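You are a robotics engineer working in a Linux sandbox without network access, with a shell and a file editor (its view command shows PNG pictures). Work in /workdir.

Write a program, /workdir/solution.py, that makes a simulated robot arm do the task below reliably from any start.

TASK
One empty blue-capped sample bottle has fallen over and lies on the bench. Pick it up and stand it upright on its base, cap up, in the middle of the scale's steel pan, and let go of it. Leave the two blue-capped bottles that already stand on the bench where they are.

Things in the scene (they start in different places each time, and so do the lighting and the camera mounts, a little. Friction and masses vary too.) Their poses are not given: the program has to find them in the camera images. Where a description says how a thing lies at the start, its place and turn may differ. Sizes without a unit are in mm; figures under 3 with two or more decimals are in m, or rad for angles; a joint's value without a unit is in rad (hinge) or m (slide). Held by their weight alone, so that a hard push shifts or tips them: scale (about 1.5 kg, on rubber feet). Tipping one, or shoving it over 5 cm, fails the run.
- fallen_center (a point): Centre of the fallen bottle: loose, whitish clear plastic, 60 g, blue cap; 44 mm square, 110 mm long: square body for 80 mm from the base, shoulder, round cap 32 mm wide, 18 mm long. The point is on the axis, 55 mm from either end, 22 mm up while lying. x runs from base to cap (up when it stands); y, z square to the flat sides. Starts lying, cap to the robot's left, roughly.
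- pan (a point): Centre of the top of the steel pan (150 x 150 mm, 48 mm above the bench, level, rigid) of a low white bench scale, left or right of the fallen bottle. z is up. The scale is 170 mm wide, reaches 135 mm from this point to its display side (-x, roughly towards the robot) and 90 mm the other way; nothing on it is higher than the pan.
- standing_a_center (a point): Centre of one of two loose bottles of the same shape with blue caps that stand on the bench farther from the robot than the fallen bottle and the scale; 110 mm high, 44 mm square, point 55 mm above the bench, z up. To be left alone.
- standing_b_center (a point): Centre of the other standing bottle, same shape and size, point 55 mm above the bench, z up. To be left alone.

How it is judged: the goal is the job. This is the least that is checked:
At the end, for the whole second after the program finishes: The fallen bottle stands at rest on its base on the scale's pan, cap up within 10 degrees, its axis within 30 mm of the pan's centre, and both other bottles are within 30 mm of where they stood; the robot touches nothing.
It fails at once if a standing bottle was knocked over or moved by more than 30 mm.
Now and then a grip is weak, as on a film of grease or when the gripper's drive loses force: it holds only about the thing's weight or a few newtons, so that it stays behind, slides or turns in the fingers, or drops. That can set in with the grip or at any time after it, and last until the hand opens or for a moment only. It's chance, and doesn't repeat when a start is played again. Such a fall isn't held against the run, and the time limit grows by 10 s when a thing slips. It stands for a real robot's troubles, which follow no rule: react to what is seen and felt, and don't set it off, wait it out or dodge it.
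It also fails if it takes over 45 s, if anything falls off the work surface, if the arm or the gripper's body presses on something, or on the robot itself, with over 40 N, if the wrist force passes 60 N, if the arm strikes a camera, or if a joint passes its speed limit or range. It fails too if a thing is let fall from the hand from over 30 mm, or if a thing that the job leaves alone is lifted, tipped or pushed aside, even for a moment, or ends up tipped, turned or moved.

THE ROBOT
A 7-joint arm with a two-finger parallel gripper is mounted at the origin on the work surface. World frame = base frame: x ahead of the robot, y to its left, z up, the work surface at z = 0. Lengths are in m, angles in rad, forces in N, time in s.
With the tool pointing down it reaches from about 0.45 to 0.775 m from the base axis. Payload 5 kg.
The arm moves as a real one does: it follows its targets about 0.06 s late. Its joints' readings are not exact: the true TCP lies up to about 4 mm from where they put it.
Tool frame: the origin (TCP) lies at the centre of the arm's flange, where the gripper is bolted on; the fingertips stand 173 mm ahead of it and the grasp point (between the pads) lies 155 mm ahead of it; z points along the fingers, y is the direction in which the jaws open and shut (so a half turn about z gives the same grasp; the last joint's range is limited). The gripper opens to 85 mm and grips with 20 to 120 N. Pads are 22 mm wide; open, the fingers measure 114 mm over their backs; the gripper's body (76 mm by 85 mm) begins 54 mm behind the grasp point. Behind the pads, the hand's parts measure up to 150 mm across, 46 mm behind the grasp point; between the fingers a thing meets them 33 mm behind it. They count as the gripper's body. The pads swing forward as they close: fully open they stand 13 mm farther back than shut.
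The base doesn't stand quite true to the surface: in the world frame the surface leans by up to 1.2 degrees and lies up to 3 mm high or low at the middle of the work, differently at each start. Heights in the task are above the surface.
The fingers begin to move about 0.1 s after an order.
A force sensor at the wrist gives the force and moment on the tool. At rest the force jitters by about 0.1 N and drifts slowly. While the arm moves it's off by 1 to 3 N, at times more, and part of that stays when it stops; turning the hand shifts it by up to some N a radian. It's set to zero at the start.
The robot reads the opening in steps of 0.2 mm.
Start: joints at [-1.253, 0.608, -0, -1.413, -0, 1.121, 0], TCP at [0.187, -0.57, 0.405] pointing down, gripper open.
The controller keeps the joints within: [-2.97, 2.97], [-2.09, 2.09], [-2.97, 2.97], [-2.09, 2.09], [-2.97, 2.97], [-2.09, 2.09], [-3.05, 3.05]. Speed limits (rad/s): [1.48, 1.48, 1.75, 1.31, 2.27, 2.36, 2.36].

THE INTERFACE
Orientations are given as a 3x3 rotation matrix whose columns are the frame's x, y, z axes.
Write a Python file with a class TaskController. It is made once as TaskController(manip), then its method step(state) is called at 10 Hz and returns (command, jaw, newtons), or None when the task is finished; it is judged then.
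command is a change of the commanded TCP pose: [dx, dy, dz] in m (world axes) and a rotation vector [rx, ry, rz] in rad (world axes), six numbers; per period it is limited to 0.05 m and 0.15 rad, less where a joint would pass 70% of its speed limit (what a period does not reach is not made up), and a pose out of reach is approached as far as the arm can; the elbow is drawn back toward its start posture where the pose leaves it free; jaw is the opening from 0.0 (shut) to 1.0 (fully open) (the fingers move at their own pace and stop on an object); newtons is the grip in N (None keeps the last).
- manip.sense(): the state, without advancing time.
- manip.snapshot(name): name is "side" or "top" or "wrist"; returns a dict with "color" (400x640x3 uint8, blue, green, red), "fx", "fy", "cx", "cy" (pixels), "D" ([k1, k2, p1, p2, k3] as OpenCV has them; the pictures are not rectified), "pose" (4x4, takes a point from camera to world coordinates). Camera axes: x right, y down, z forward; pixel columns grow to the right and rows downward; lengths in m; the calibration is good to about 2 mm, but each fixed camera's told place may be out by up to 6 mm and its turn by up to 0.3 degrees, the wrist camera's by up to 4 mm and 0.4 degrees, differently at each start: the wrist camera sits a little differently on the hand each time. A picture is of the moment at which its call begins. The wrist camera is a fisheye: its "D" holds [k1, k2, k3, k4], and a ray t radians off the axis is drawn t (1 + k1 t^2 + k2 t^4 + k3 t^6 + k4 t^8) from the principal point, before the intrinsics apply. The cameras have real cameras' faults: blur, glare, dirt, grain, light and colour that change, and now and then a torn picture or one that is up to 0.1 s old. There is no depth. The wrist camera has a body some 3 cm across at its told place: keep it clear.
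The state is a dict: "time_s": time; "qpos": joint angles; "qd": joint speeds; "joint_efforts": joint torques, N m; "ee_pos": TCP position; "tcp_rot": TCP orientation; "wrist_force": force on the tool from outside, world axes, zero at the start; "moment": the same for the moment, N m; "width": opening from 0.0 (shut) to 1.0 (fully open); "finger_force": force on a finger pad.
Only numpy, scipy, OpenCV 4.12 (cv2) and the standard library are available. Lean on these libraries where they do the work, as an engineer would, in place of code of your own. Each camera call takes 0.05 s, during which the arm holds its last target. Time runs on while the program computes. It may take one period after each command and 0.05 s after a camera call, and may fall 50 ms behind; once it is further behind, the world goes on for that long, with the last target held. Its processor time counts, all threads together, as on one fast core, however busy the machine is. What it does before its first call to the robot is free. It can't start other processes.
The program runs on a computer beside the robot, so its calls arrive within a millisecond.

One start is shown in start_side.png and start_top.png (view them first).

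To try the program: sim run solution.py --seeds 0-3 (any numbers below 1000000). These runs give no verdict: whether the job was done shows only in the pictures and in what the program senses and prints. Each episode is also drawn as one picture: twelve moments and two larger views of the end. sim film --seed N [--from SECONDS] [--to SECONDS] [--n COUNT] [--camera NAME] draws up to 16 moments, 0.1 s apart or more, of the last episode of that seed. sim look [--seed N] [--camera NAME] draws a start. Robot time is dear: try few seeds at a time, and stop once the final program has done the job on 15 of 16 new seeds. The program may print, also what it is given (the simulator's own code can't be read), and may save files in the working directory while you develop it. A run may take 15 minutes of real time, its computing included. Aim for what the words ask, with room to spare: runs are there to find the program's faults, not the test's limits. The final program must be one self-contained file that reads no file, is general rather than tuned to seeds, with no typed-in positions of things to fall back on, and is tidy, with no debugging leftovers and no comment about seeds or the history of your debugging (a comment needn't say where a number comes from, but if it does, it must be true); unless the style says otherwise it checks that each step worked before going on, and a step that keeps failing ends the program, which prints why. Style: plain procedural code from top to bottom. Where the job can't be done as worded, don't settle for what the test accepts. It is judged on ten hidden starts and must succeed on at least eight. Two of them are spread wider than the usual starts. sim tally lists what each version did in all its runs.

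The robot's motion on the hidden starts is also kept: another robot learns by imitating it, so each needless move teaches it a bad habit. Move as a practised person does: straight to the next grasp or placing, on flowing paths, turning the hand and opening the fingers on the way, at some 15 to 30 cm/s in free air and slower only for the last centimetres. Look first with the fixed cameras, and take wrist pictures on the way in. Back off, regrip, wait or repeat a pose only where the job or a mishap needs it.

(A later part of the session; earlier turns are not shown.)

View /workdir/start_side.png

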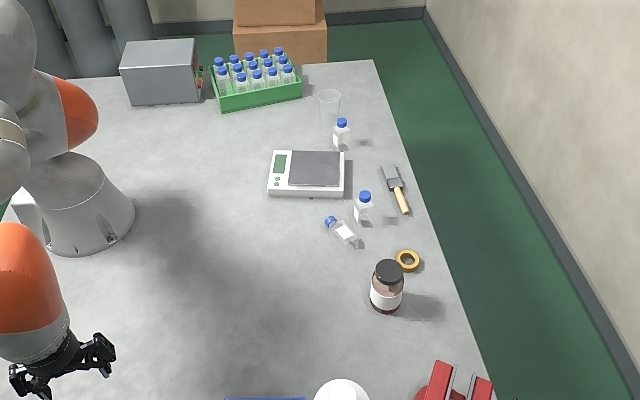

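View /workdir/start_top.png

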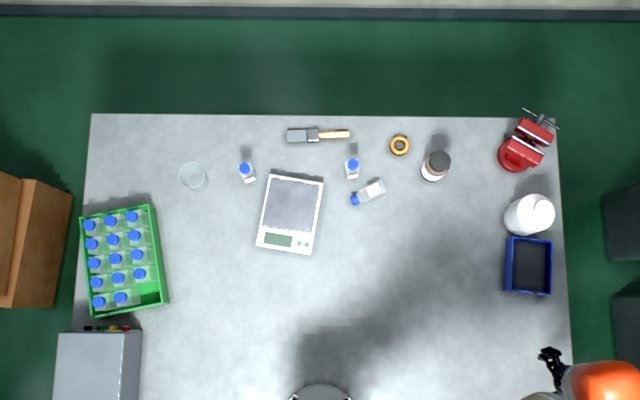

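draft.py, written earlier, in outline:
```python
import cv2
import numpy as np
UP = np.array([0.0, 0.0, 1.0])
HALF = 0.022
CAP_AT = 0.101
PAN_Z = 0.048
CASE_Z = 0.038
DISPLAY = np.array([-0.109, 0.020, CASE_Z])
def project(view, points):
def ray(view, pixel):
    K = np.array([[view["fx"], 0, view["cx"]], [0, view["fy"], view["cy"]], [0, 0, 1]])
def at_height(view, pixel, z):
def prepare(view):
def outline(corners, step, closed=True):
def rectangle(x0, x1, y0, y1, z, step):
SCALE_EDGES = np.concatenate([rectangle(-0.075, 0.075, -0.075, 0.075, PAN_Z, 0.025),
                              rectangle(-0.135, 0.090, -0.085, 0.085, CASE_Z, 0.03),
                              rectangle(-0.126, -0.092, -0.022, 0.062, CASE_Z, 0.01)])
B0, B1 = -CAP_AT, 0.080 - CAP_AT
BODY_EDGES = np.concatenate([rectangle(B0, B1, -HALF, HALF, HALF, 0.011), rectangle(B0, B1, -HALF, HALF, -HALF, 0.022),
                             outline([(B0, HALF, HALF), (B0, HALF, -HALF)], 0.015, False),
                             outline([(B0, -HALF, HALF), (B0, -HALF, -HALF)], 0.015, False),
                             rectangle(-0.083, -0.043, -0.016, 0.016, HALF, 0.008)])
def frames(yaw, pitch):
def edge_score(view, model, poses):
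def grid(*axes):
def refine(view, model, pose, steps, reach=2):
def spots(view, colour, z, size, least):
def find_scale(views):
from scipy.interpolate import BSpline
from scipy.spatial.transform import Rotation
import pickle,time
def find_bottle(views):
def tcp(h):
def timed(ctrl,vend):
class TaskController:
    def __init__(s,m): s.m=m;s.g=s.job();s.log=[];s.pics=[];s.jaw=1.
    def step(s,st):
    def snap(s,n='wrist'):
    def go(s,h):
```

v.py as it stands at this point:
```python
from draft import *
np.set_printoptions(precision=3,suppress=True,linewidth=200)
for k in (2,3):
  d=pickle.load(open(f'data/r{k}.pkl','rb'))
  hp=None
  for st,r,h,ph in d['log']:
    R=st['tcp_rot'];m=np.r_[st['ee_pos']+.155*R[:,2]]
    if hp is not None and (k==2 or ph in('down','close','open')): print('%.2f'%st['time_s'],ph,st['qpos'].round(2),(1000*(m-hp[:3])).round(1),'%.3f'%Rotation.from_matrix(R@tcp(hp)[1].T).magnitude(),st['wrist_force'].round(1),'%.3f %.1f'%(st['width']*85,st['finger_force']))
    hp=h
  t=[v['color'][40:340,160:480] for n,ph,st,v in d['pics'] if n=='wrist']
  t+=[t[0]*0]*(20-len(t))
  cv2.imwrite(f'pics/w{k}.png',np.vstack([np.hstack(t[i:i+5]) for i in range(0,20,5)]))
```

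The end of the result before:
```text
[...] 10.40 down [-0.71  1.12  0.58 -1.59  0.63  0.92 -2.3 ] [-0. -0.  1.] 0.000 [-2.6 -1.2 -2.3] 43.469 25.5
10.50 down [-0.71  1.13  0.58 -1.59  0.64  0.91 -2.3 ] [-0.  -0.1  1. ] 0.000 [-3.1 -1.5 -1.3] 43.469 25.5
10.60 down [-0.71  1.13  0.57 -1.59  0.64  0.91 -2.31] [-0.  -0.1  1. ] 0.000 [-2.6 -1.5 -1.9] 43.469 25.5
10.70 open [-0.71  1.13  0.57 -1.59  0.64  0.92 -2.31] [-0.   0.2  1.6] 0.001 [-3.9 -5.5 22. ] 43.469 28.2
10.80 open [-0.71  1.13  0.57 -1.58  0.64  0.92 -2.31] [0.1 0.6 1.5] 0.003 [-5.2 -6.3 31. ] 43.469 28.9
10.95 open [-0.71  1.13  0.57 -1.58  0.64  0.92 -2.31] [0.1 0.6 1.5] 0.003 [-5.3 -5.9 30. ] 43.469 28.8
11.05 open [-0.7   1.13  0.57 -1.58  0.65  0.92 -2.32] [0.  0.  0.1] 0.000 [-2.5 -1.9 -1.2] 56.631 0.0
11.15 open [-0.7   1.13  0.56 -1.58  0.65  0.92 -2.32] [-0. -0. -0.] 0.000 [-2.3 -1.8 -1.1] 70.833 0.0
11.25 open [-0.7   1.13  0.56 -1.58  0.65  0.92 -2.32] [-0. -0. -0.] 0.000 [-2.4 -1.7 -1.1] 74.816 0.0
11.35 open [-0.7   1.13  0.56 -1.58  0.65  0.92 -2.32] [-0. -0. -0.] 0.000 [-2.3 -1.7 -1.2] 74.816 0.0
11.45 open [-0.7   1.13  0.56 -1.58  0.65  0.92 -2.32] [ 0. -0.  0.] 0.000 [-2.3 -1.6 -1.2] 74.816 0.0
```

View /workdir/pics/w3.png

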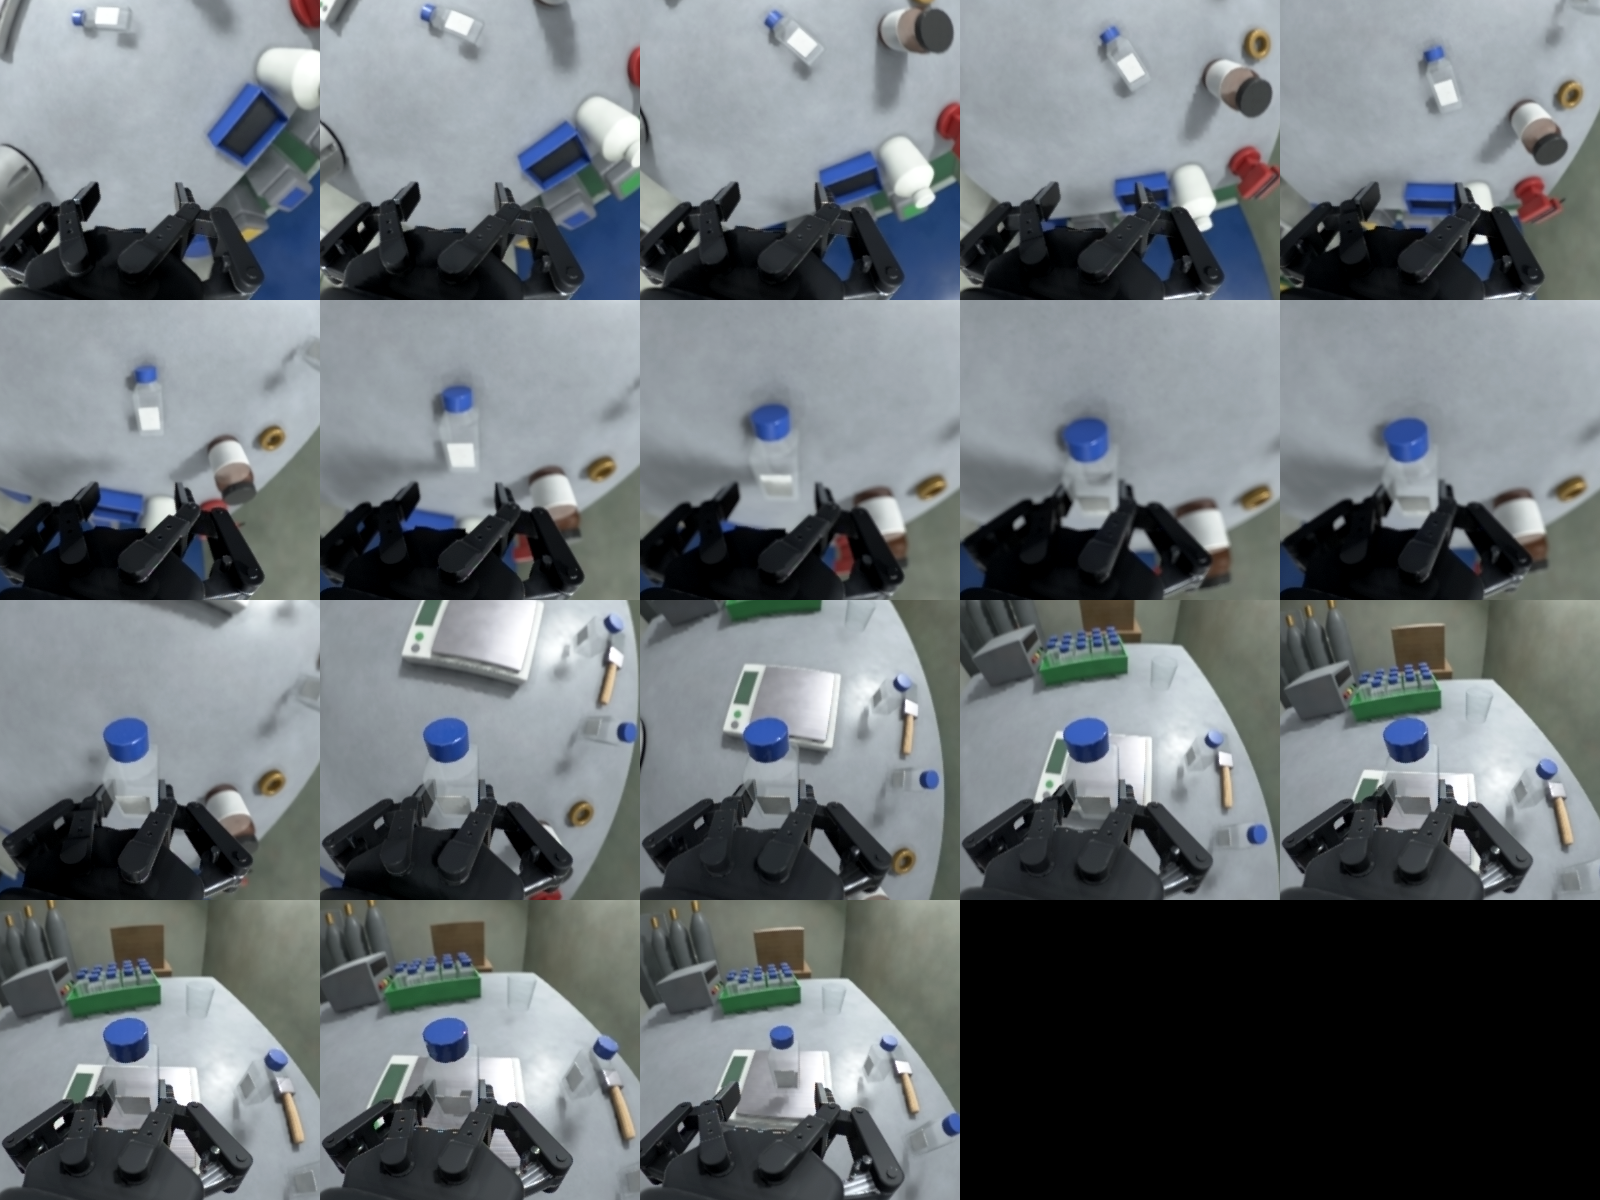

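```bash
cd /workdir; cat > v.py <<'E'
from draft import *
np.set_printoptions(precision=4,suppress=True,linewidth=200)
def jac(q):
    T=np.eye(3);p=np.zeros(3);A=[];O=[]
    for qi,ax,l in zip(q,np.eye(3)[[2,1,2,1,2,1,2]]*np.array([1,1,1,-1,1,1,1])[:,None],[.36,0,.42,0,.4,0,.126]):
        A.append(T@ax);O.append(p);T=T@Rotation.from_rotvec(ax*qi).as_matrix();p=p+T[:,2]*l
    A=np.array(A);return np.r_[np.cross(A,p-np.array(O)).T,A.T]
X=[];Y=[];PH=[]
for k in (2,3):
  L=pickle.load(open(f'data/r{k}.pkl','rb'))['log'];q0=L[0][0]['qpos']
  for a,b in zip(L[2:-1],L[3:]):
    q=(a[0]['qpos']+b[0]['qpos'])/2;n=np.linalg.svd(jac(q))[2][-1];n*=np.sign(n[2])
    X.append(n*(q0-q));Y.append(n@(b[0]['qpos']-a[0]['qpos']));PH.append(a[3])
X=np.array(X);Y=np.array(Y);w=np.linalg.lstsq(X,Y)[0];print(w,np.std(Y),np.std(Y-X@w))
for i in range(0,len(Y),6):print(PH[i],Y[i].round(4),(X@w)[i].round(4),X[i])
E
python3 v.py
```

```bash
cd /workdir; cat > w.py <<'E'
from draft import *
from scipy.optimize import least_squares
np.set_printoptions(precision=1,suppress=True,linewidth=200)
a=np.linspace(0,2*np.pi,24,endpoint=False)
RIM=np.array([(x,.016*np.cos(t),.016*np.sin(t)) for x in(-.009,.009) for t in a]);DIRS=np.array([np.cos(a[::2]),np.sin(a[::2])])
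def measure_cap(view,pose,slack):
    rim=RIM@frames(pose[3],pose[4]).T
    px=project(view,rim+pose[:3]);c=px.mean(0);size=np.ptp(px,axis=0).mean()
    r=int(size*(.5+slack/.032));u,v=np.maximum(c.astype(int)-r,0)
    patch=view['blue'][v:int(c[1])+r,u:int(c[0])+r]
    patch=patch-np.median(patch);peak=cv2.blur(patch,(int(size/3)+1,)*2).max()
    cs=cv2.findContours((patch>.4*peak).astype(np.uint8),cv2.RETR_EXTERNAL,cv2.CHAIN_APPROX_SIMPLE)[0]
    h=((max(cs,key=cv2.contourArea)[:,0]+(u,v))@DIRS).max(0)+.3
    f=least_squares(lambda p:(project(view,rim+p)@DIRS).max(0)-h,pose[:3],diff_step=None,x_scale=.001,jac=lambda p:np.stack([((project(view,rim+p+e)@DIRS).max(0)-(project(view,rim+p-e)@DIRS).max(0))/.001 for e in np.eye(3)*.0005],1))
    return f.x,np.std(f.fun),peak,size
for k in (2,3):
  d=pickle.load(open(f'data/r{k}.pkl','rb'));b=d['b'];print(b[:3]*1000,np.degrees(b[3]),d['sc'][:2]*1000)
  held=None;T=[]
  for n,ph,st,v in d['pics']:
    if n!='wrist':continue
    v=prepare(v);R=st['tcp_rot']*[1,-1,-1];g=st['ee_pos']-.155*R[:,2]
    yaw=np.arctan2(-R[0,1],R[1,1]);tilt=np.arctan2(R[2,0],R[2,2])
    if ph in('in','close'):
        p,e,pk,sz=measure_cap(v,b,.035);y=np.radians(np.arange(0,360,1.));P=np.array([[*p,a,0] for a in y]);s=edge_score(v,BODY_EDGES,P)
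        P2=np.array([[*at_height(v,project(v,p),.022),a,0] for a in y]);s2=edge_score(v,BODY_EDGES,P2)
        print(ph,g*1000,'cap',p*1000,P2[0,:2]*1000,'%.2f %.2f %.0f'%(e,pk,sz),s.argmax(),'%.2f'%s.max(),s2.argmax(),'%.2f'%s2.max());held=R.T@(p-g);pose=P2[s2.argmax()]
    else:
        p,e,pk,sz=measure_cap(v,np.r_[g+R@held,yaw,tilt+.52],.03)
        al=np.arange(-40,80,2.);P=np.array([[*p,yaw,tilt+np.radians(a)] for a in al]);s=edge_score(v,BODY_EDGES,P)
        f=refine(v,SCALE_EDGES,d['sc'],(.005,.005,.005,.02,0),2);pose=P[35]
        print(ph,g*1000,'held',R.T@(p-g)*1000,'%.2f %.2f'%(e,pk),al[s.argmax()],'%.2f'%s.max(),'scale',f[0][:3]*1000,'%.2f'%f[1])
    if len(T)<12 and (ph!='in' or g[2]<.2):
        im=cv2.resize(v['color'],None,fx=3,fy=3,interpolation=cv2.INTER_CUBIC);px=project(v,BODY_EDGES@frames(pose[3],pose[4]).T+pose[:3])*3+1
        for q in px.mean(1):cv2.circle(im,q.round().astype(int),1,(0,0,255),-1)
        T.append(im[330:830,700:1100])
  cv2.imwrite(f'pics/w{k}.png',np.vstack([np.hstack(T[i:i+4]) for i in (0,4)]))
E
python3 w.py
```

View /workdir/pics/w3.png

```text
[0.0021 0.0544 0.0557 0.     0.053  0.0413 0.0003] 0.006306771134843714 0.0009798710683244167
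in -0.0009 -0.0011 [ 0.0139  0.0001 -0.0147 -0.     -0.0059 -0.      0.0076]
in -0.0063 -0.0063 [ 0.1082  0.0019 -0.0864  0.     -0.0336 -0.0015  0.0369]
in -0.0118 -0.0115 [ 0.2414  0.0028 -0.151   0.     -0.0643 -0.0075  0.0577]
in -0.0167 -0.0164 [ 0.3792 -0.0019 -0.1927  0.     -0.1036 -0.0211  0.0782]
in -0.0206 -0.0209 [ 0.4943 -0.012  -0.2032  0.     -0.1553 -0.0425  0.1038]
in -0.0228 -0.0243 [ 0.5485 -0.0239 -0.1729  0.     -0.2281 -0.0607  0.131 ]
in -0.0195 -0.0199 [ 0.5378 -0.0222 -0.0938 -0.     -0.2482 -0.0363  0.1374]
close -0.015 -0.0149 [ 0.5399 -0.0118 -0.0452  0.     -0.2239 -0.0264  0.1477]
close -0.0114 -0.011 [ 0.5484 -0.0029 -0.0111 -0.     -0.1977 -0.0223  0.1578]
carry -0.0087 -0.0076 [ 0.5904  0.0002  0.0011  0.     -0.1583 -0.0141  0.1844]
carry -0.0072 -0.0055 [ 0.5402 -0.0032 -0.0994 -0.     -0.0228  0.0035  0.3682]
carry -0.0058 -0.0073 [ 0.2392 -0.0163 -0.2838  0.      0.1949 -0.0412  0.7131]
carry -0.0099 -0.01 [ 0.0874 -0.1018 -0.3534  0.      0.3113 -0.0435  0.8795]
down -0.0081 -0.0083 [ 0.0931 -0.1077 -0.3335 -0.      0.3311 -0.0457  0.8929]
open -0.0067 -0.0069 [ 0.1001 -0.1034 -0.325   0.      0.3448 -0.0468  0.8854]
out -0.0059 -0.0062 [ 0.0988 -0.0935 -0.3261  0.      0.3406 -0.0369  0.8546]
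in -0.0023 -0.0029 [ 0.0133  0.     -0.0365  0.     -0.0173 -0.0004  0.0445]
in -0.0085 -0.0088 [ 0.0665 -0.0001 -0.098   0.     -0.0627 -0.0047  0.1325]
in -0.0136 -0.0136 [ 0.146  -0.0002 -0.1334 -0.     -0.1146 -0.0113  0.2082]
in -0.0173 -0.0171 [ 0.2421  0.0002 -0.1471 -0.     -0.1706 -0.0124  0.2708]
in -0.0198 -0.0193 [ 0.3458  0.0012 -0.1426 -0.     -0.2328  0.0029  0.32  ]
in -0.021 -0.0203 [ 0.4431  0.0007 -0.1101  0.     -0.3303  0.0535  0.3635]
in -0.0194 -0.02 [ 0.4604  0.0012  0.0107  0.     -0.526   0.1477  0.3929]
close -0.0182 -0.0184 [ 0.4398  0.0106  0.0621  0.     -0.5722  0.1639  0.4425]
close -0.0166 -0.0165 [ 0.4274  0.0145  0.0835 -0.     -0.5536  0.1541  0.4993]
carry -0.0132 -0.0142 [ 0.4314  0.0092  0.0737  0.     -0.4734  0.1261  0.5617]
carry -0.0146 -0.0137 [ 0.336  -0.0061 -0.1503  0.     -0.1256  0.0178  0.6852]
carry -0.0119 -0.0107 [ 0.2511 -0.0215 -0.2753 -0.      0.0988 -0.005   0.7402]
carry -0.0078 -0.0077 [ 0.1796 -0.0768 -0.3484  0.      0.3115 -0.0303  0.844 ]
down -0.006 -0.0058 [ 0.1736 -0.1033 -0.3261  0.      0.3616 -0.0445  0.899 ]
down -0.0049 -0.0047 [ 0.1799 -0.1026 -0.3158 -0.      0.3716 -0.0456  0.8983]
down -0.0039 -0.0037 [ 0.1847 -0.1036 -0.3048 -0.      0.3808 -0.047   0.902 ]
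open -0.0032 -0.0029 [ 0.1888 -0.1032 -0.2981 -0.      0.3876 -0.0476  0.9009]
out -0.0028 -0.0025 [ 0.1918 -0.1001 -0.2956  0.      0.3888 -0.0453  0.8916]
```

```text
[596.8 183.5  22. ] 59.99999999999999 [589.8 -69.9]
in [ 453.4 -234.2  244.2] cap [590.2 238.8 -12.1] [587.  190.4] 0.42 0.14 13 62 0.26 62 0.27
in [ 489.5 -162.6  240.5] cap [583.6 234.3 -19.3] [585.8 187.2] 0.53 0.18 15 61 0.26 62 0.28
in [518.9 -88.2 235. ] cap [576.8 219.7 -20. ] [583.9 184.6] 0.39 0.23 18 62 0.26 63 0.25
in [541.  -11.6 226.1] cap [574.4 199.7 -14.7] [583.3 181.3] 0.49 0.50 20 61 0.28 61 0.37
in [557.5  65.2 210.1] cap [574.7 182.7  -7.7] [583.2 178.4] 0.45 0.57 20 61 0.25 60 0.44
in [570.7 131.1 169.8] cap [579.7 174.7   9.2] [584.  177.5] 0.34 0.61 22 59 0.45 59 0.48
in [572.7 141.9  96.4] cap [581.1 174.9  16.3] [584.  177.3] 0.25 0.65 31 59 0.46 59 0.46
in [572.7 141.9  52.9] cap [580.5 174.3  17.5] [583.8 177.1] 0.45 0.67 41 59 0.26 59 0.22
close [572.9 141.8  31.2] cap [588.4 168.3  18.9] [591. 171.] 0.62 0.67 48 51 0.20 51 0.20
carry [572.7 141.   52.7] held [32.9 -0.3  5.1] 0.67 0.68 66.0 0.29 scale [576.3 -56.4   6.8] 0.22
carry [574.3 119.5 123.1] held [32.2  0.4  3.9] 0.38 0.70 64.0 0.22 scale [578.  -79.9  -6.7] 0.27
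carry [576.7  77.7 156.9] held [32.4  0.6  2.9] 0.46 0.69 24.0 0.27 scale [583.  -64.9  -3.2] 0.21
carry [579.5  28.9 168.5] held [33.2  0.1  4. ] 0.50 0.51 24.0 0.35 scale [579.8 -64.9  -6.7] 0.23
carry [583.9 -29.  165.2] held [32.7 -0.1  5.4] 0.36 0.37 64.0 0.26 scale [599.8 -68.1  -6.7] 0.18
carry [586.8 -66.8 130.3] held [30.8  1.2  1.6] 1.16 0.17 26.0 0.25 scale [579.8 -64.9  -5. ] 0.23
carry [586.9 -67.4 112. ] held [29.6  2.8 -0.6] 1.58 0.19 42.0 0.25 scale [579.8 -64.9  -5. ] 0.33
open [587.3 -67.  110. ] held [30.4  2.9  0.8] 1.32 0.23 42.0 0.23 scale [581.5 -64.9  -5. ] 0.33
out [ 559.4 -137.4  169.9] held [ 23.7   0.1 -89.5] 0.62 0.11 30.0 0.31 scale [583.  -59.9 -10. ] 0.50
[ 530.1 -194.2   22. ] 102.0 [565.4  78.3]
in [ 389.  -394.5  243.1] cap [ 538.3 -130.5  -69.6] [ 529.  -184.7] 0.72 0.41 16 71 0.22 104 0.39
in [ 419.4 -365.5  239.6] cap [ 531.4 -162.5  -30.9] [ 529.9 -184.6] 0.42 0.44 19 104 0.35 104 0.48
in [ 449.2 -336.1  234.3] cap [ 529.5 -175.3  -17.6] [ 530.2 -184.8] 0.50 0.46 21 103 0.42 104 0.55
in [ 478.6 -306.2  226.2] cap [ 528.8 -182.7   -9.5] [ 530.2 -184.7] 0.58 0.48 21 103 0.46 103 0.52
in [ 507.5 -275.8  211.5] cap [ 527.7 -188.6  -14.5] [ 529.5 -184.6] 0.40 0.57 20 103 0.40 103 0.50
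in [ 535.4 -246.8  171.4] cap [ 527.6 -192.    -7. ] [ 529.  -183.4] 0.29 0.63 21 103 0.43 102 0.44
in [ 540.  -241.1   96.4] cap [ 527.6 -190.8    4.7] [ 528.8 -182.3] 0.24 0.66 31 103 0.41 102 0.32
in [ 540.  -241.1   52.9] cap [ 527.6 -190.3    8.8] [ 528.8 -181.2] 0.24 0.68 41 103 0.26 101 0.15
close [ 540.1 -241.3   31.2] cap [ 527.7 -190.8   10.4] [ 529.1 -180.6] 0.37 0.71 48 102 0.35 98 0.17
carry [ 540.  -239.8   52.2] held [55.5  1.7  7.9] 0.32 0.71 30.0 0.38 scale [573.6  64.8  11.8] 0.04
carry [ 542.3 -211.6  121.2] held [55.4  1.6  7.2] 0.29 0.76 32.0 0.33 scale [560.4  80.1  -8.5] 0.20
carry [ 546.6 -155.1  155.4] held [55.4  1.7  7. ] 0.43 0.79 32.0 0.29 scale [560.4  91.8  -1.7] 0.82
carry [552.4 -81.1 170.1] held [55.4  1.9  6.3] 0.43 0.77 32.0 0.28 scale [560.4  91.8  -3.5] 0.73
carry [559.    2.3 171.3] held [55.3  2.2  5.4] 0.51 0.73 74.0 0.25 scale [560.4  91.8  -3.5] 0.50
carry [563.8  65.  145.2] held [55.4  2.3  5.9] 0.47 0.71 30.0 0.28 scale [560.4  90.1  -1.7] 0.29
carry [564.2  69.4 117.4] held [55.3  2.3  5.8] 0.50 0.71 30.0 0.29 scale [563.6  86.8   1.5] 0.32
open [564.3  70.   91.5] held [55.3  2.6  5.5] 0.43 0.70 30.0 0.24 scale [560.4  90.1  -3.5] 0.41
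out [555.2  -5.2 151.6] held [  40.2    3.6 -100.1] 0.26 0.61 26.0 0.28 scale [562.1  91.8  -3.5] 0.56
```

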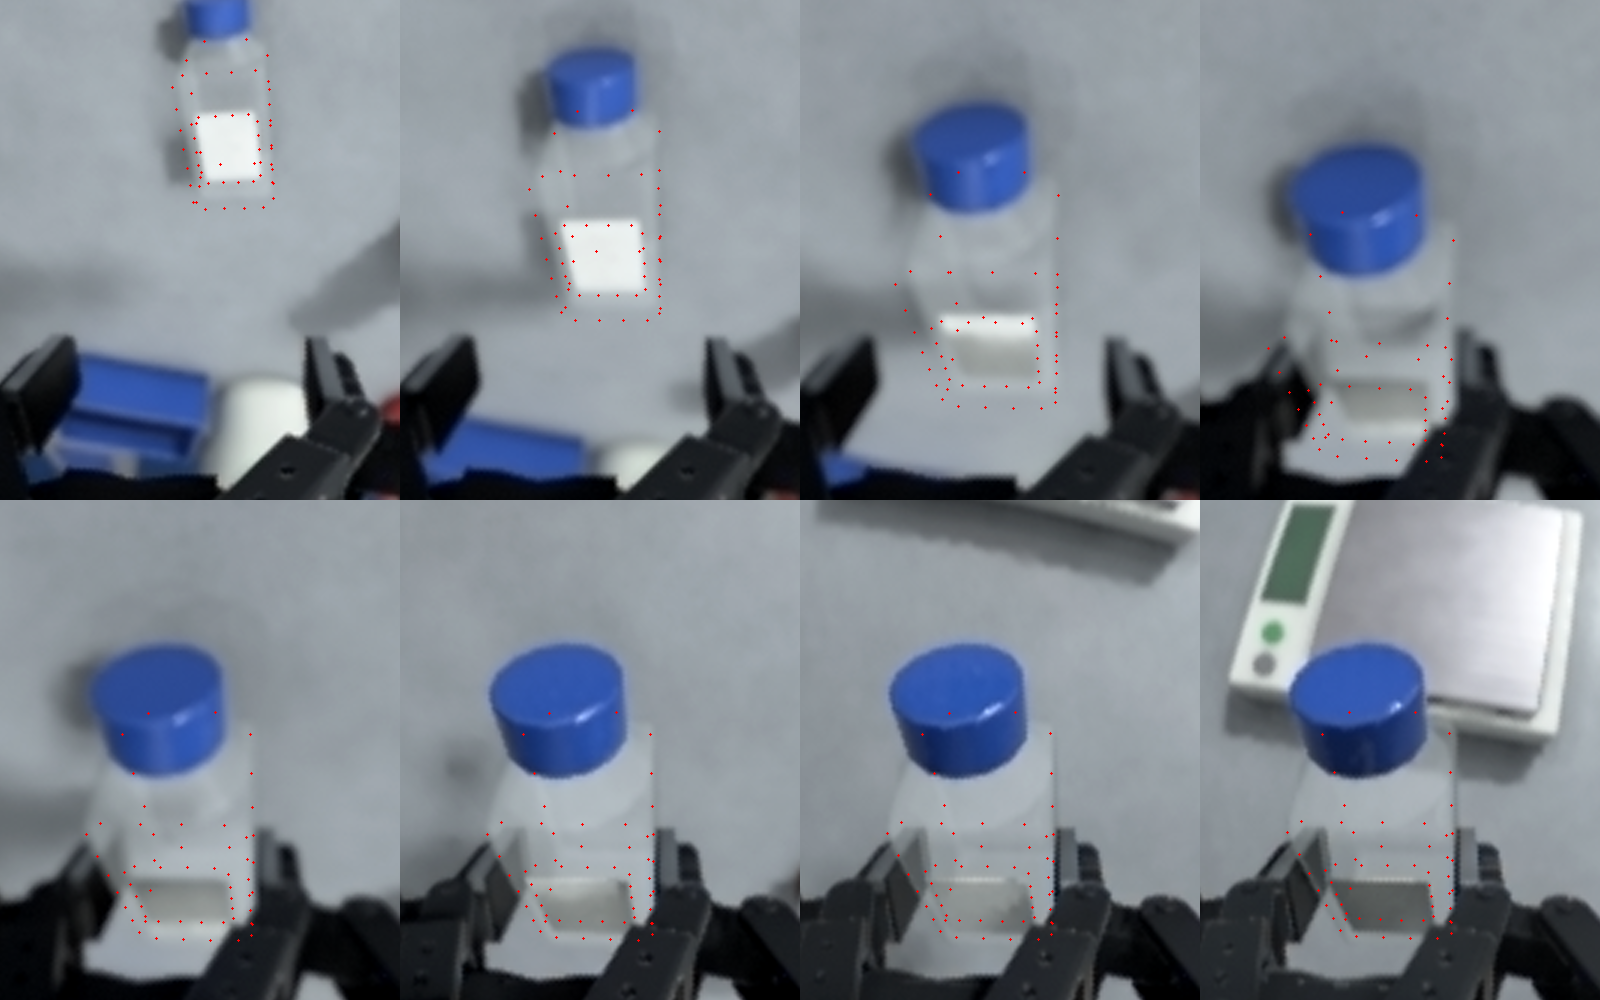

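View /workdir/pics/w2.png

```bash
cd /workdir; cat > v.py <<'E'
from draft import *
d=pickle.load(open(f'data/r2.pkl','rb'))
W=[prepare(v) for n,ph,st,v in d['pics'] if n=='wrist']
W=W[:3]+W[-6:]
a=np.hstack([v['color'][60:300,200:400] for v in W]);b=np.hstack([np.clip((v['blue']-np.median(v['blue'][100:300,180:460]))*400+40,0,255).astype(np.uint8)[60:300,200:400] for v in W])
cv2.imwrite('pics/m.png',np.vstack([a,cv2.cvtColor(b,cv2.COLOR_GRAY2BGR)]))
E
python3 v.py
```

View /workdir/pics/m.png

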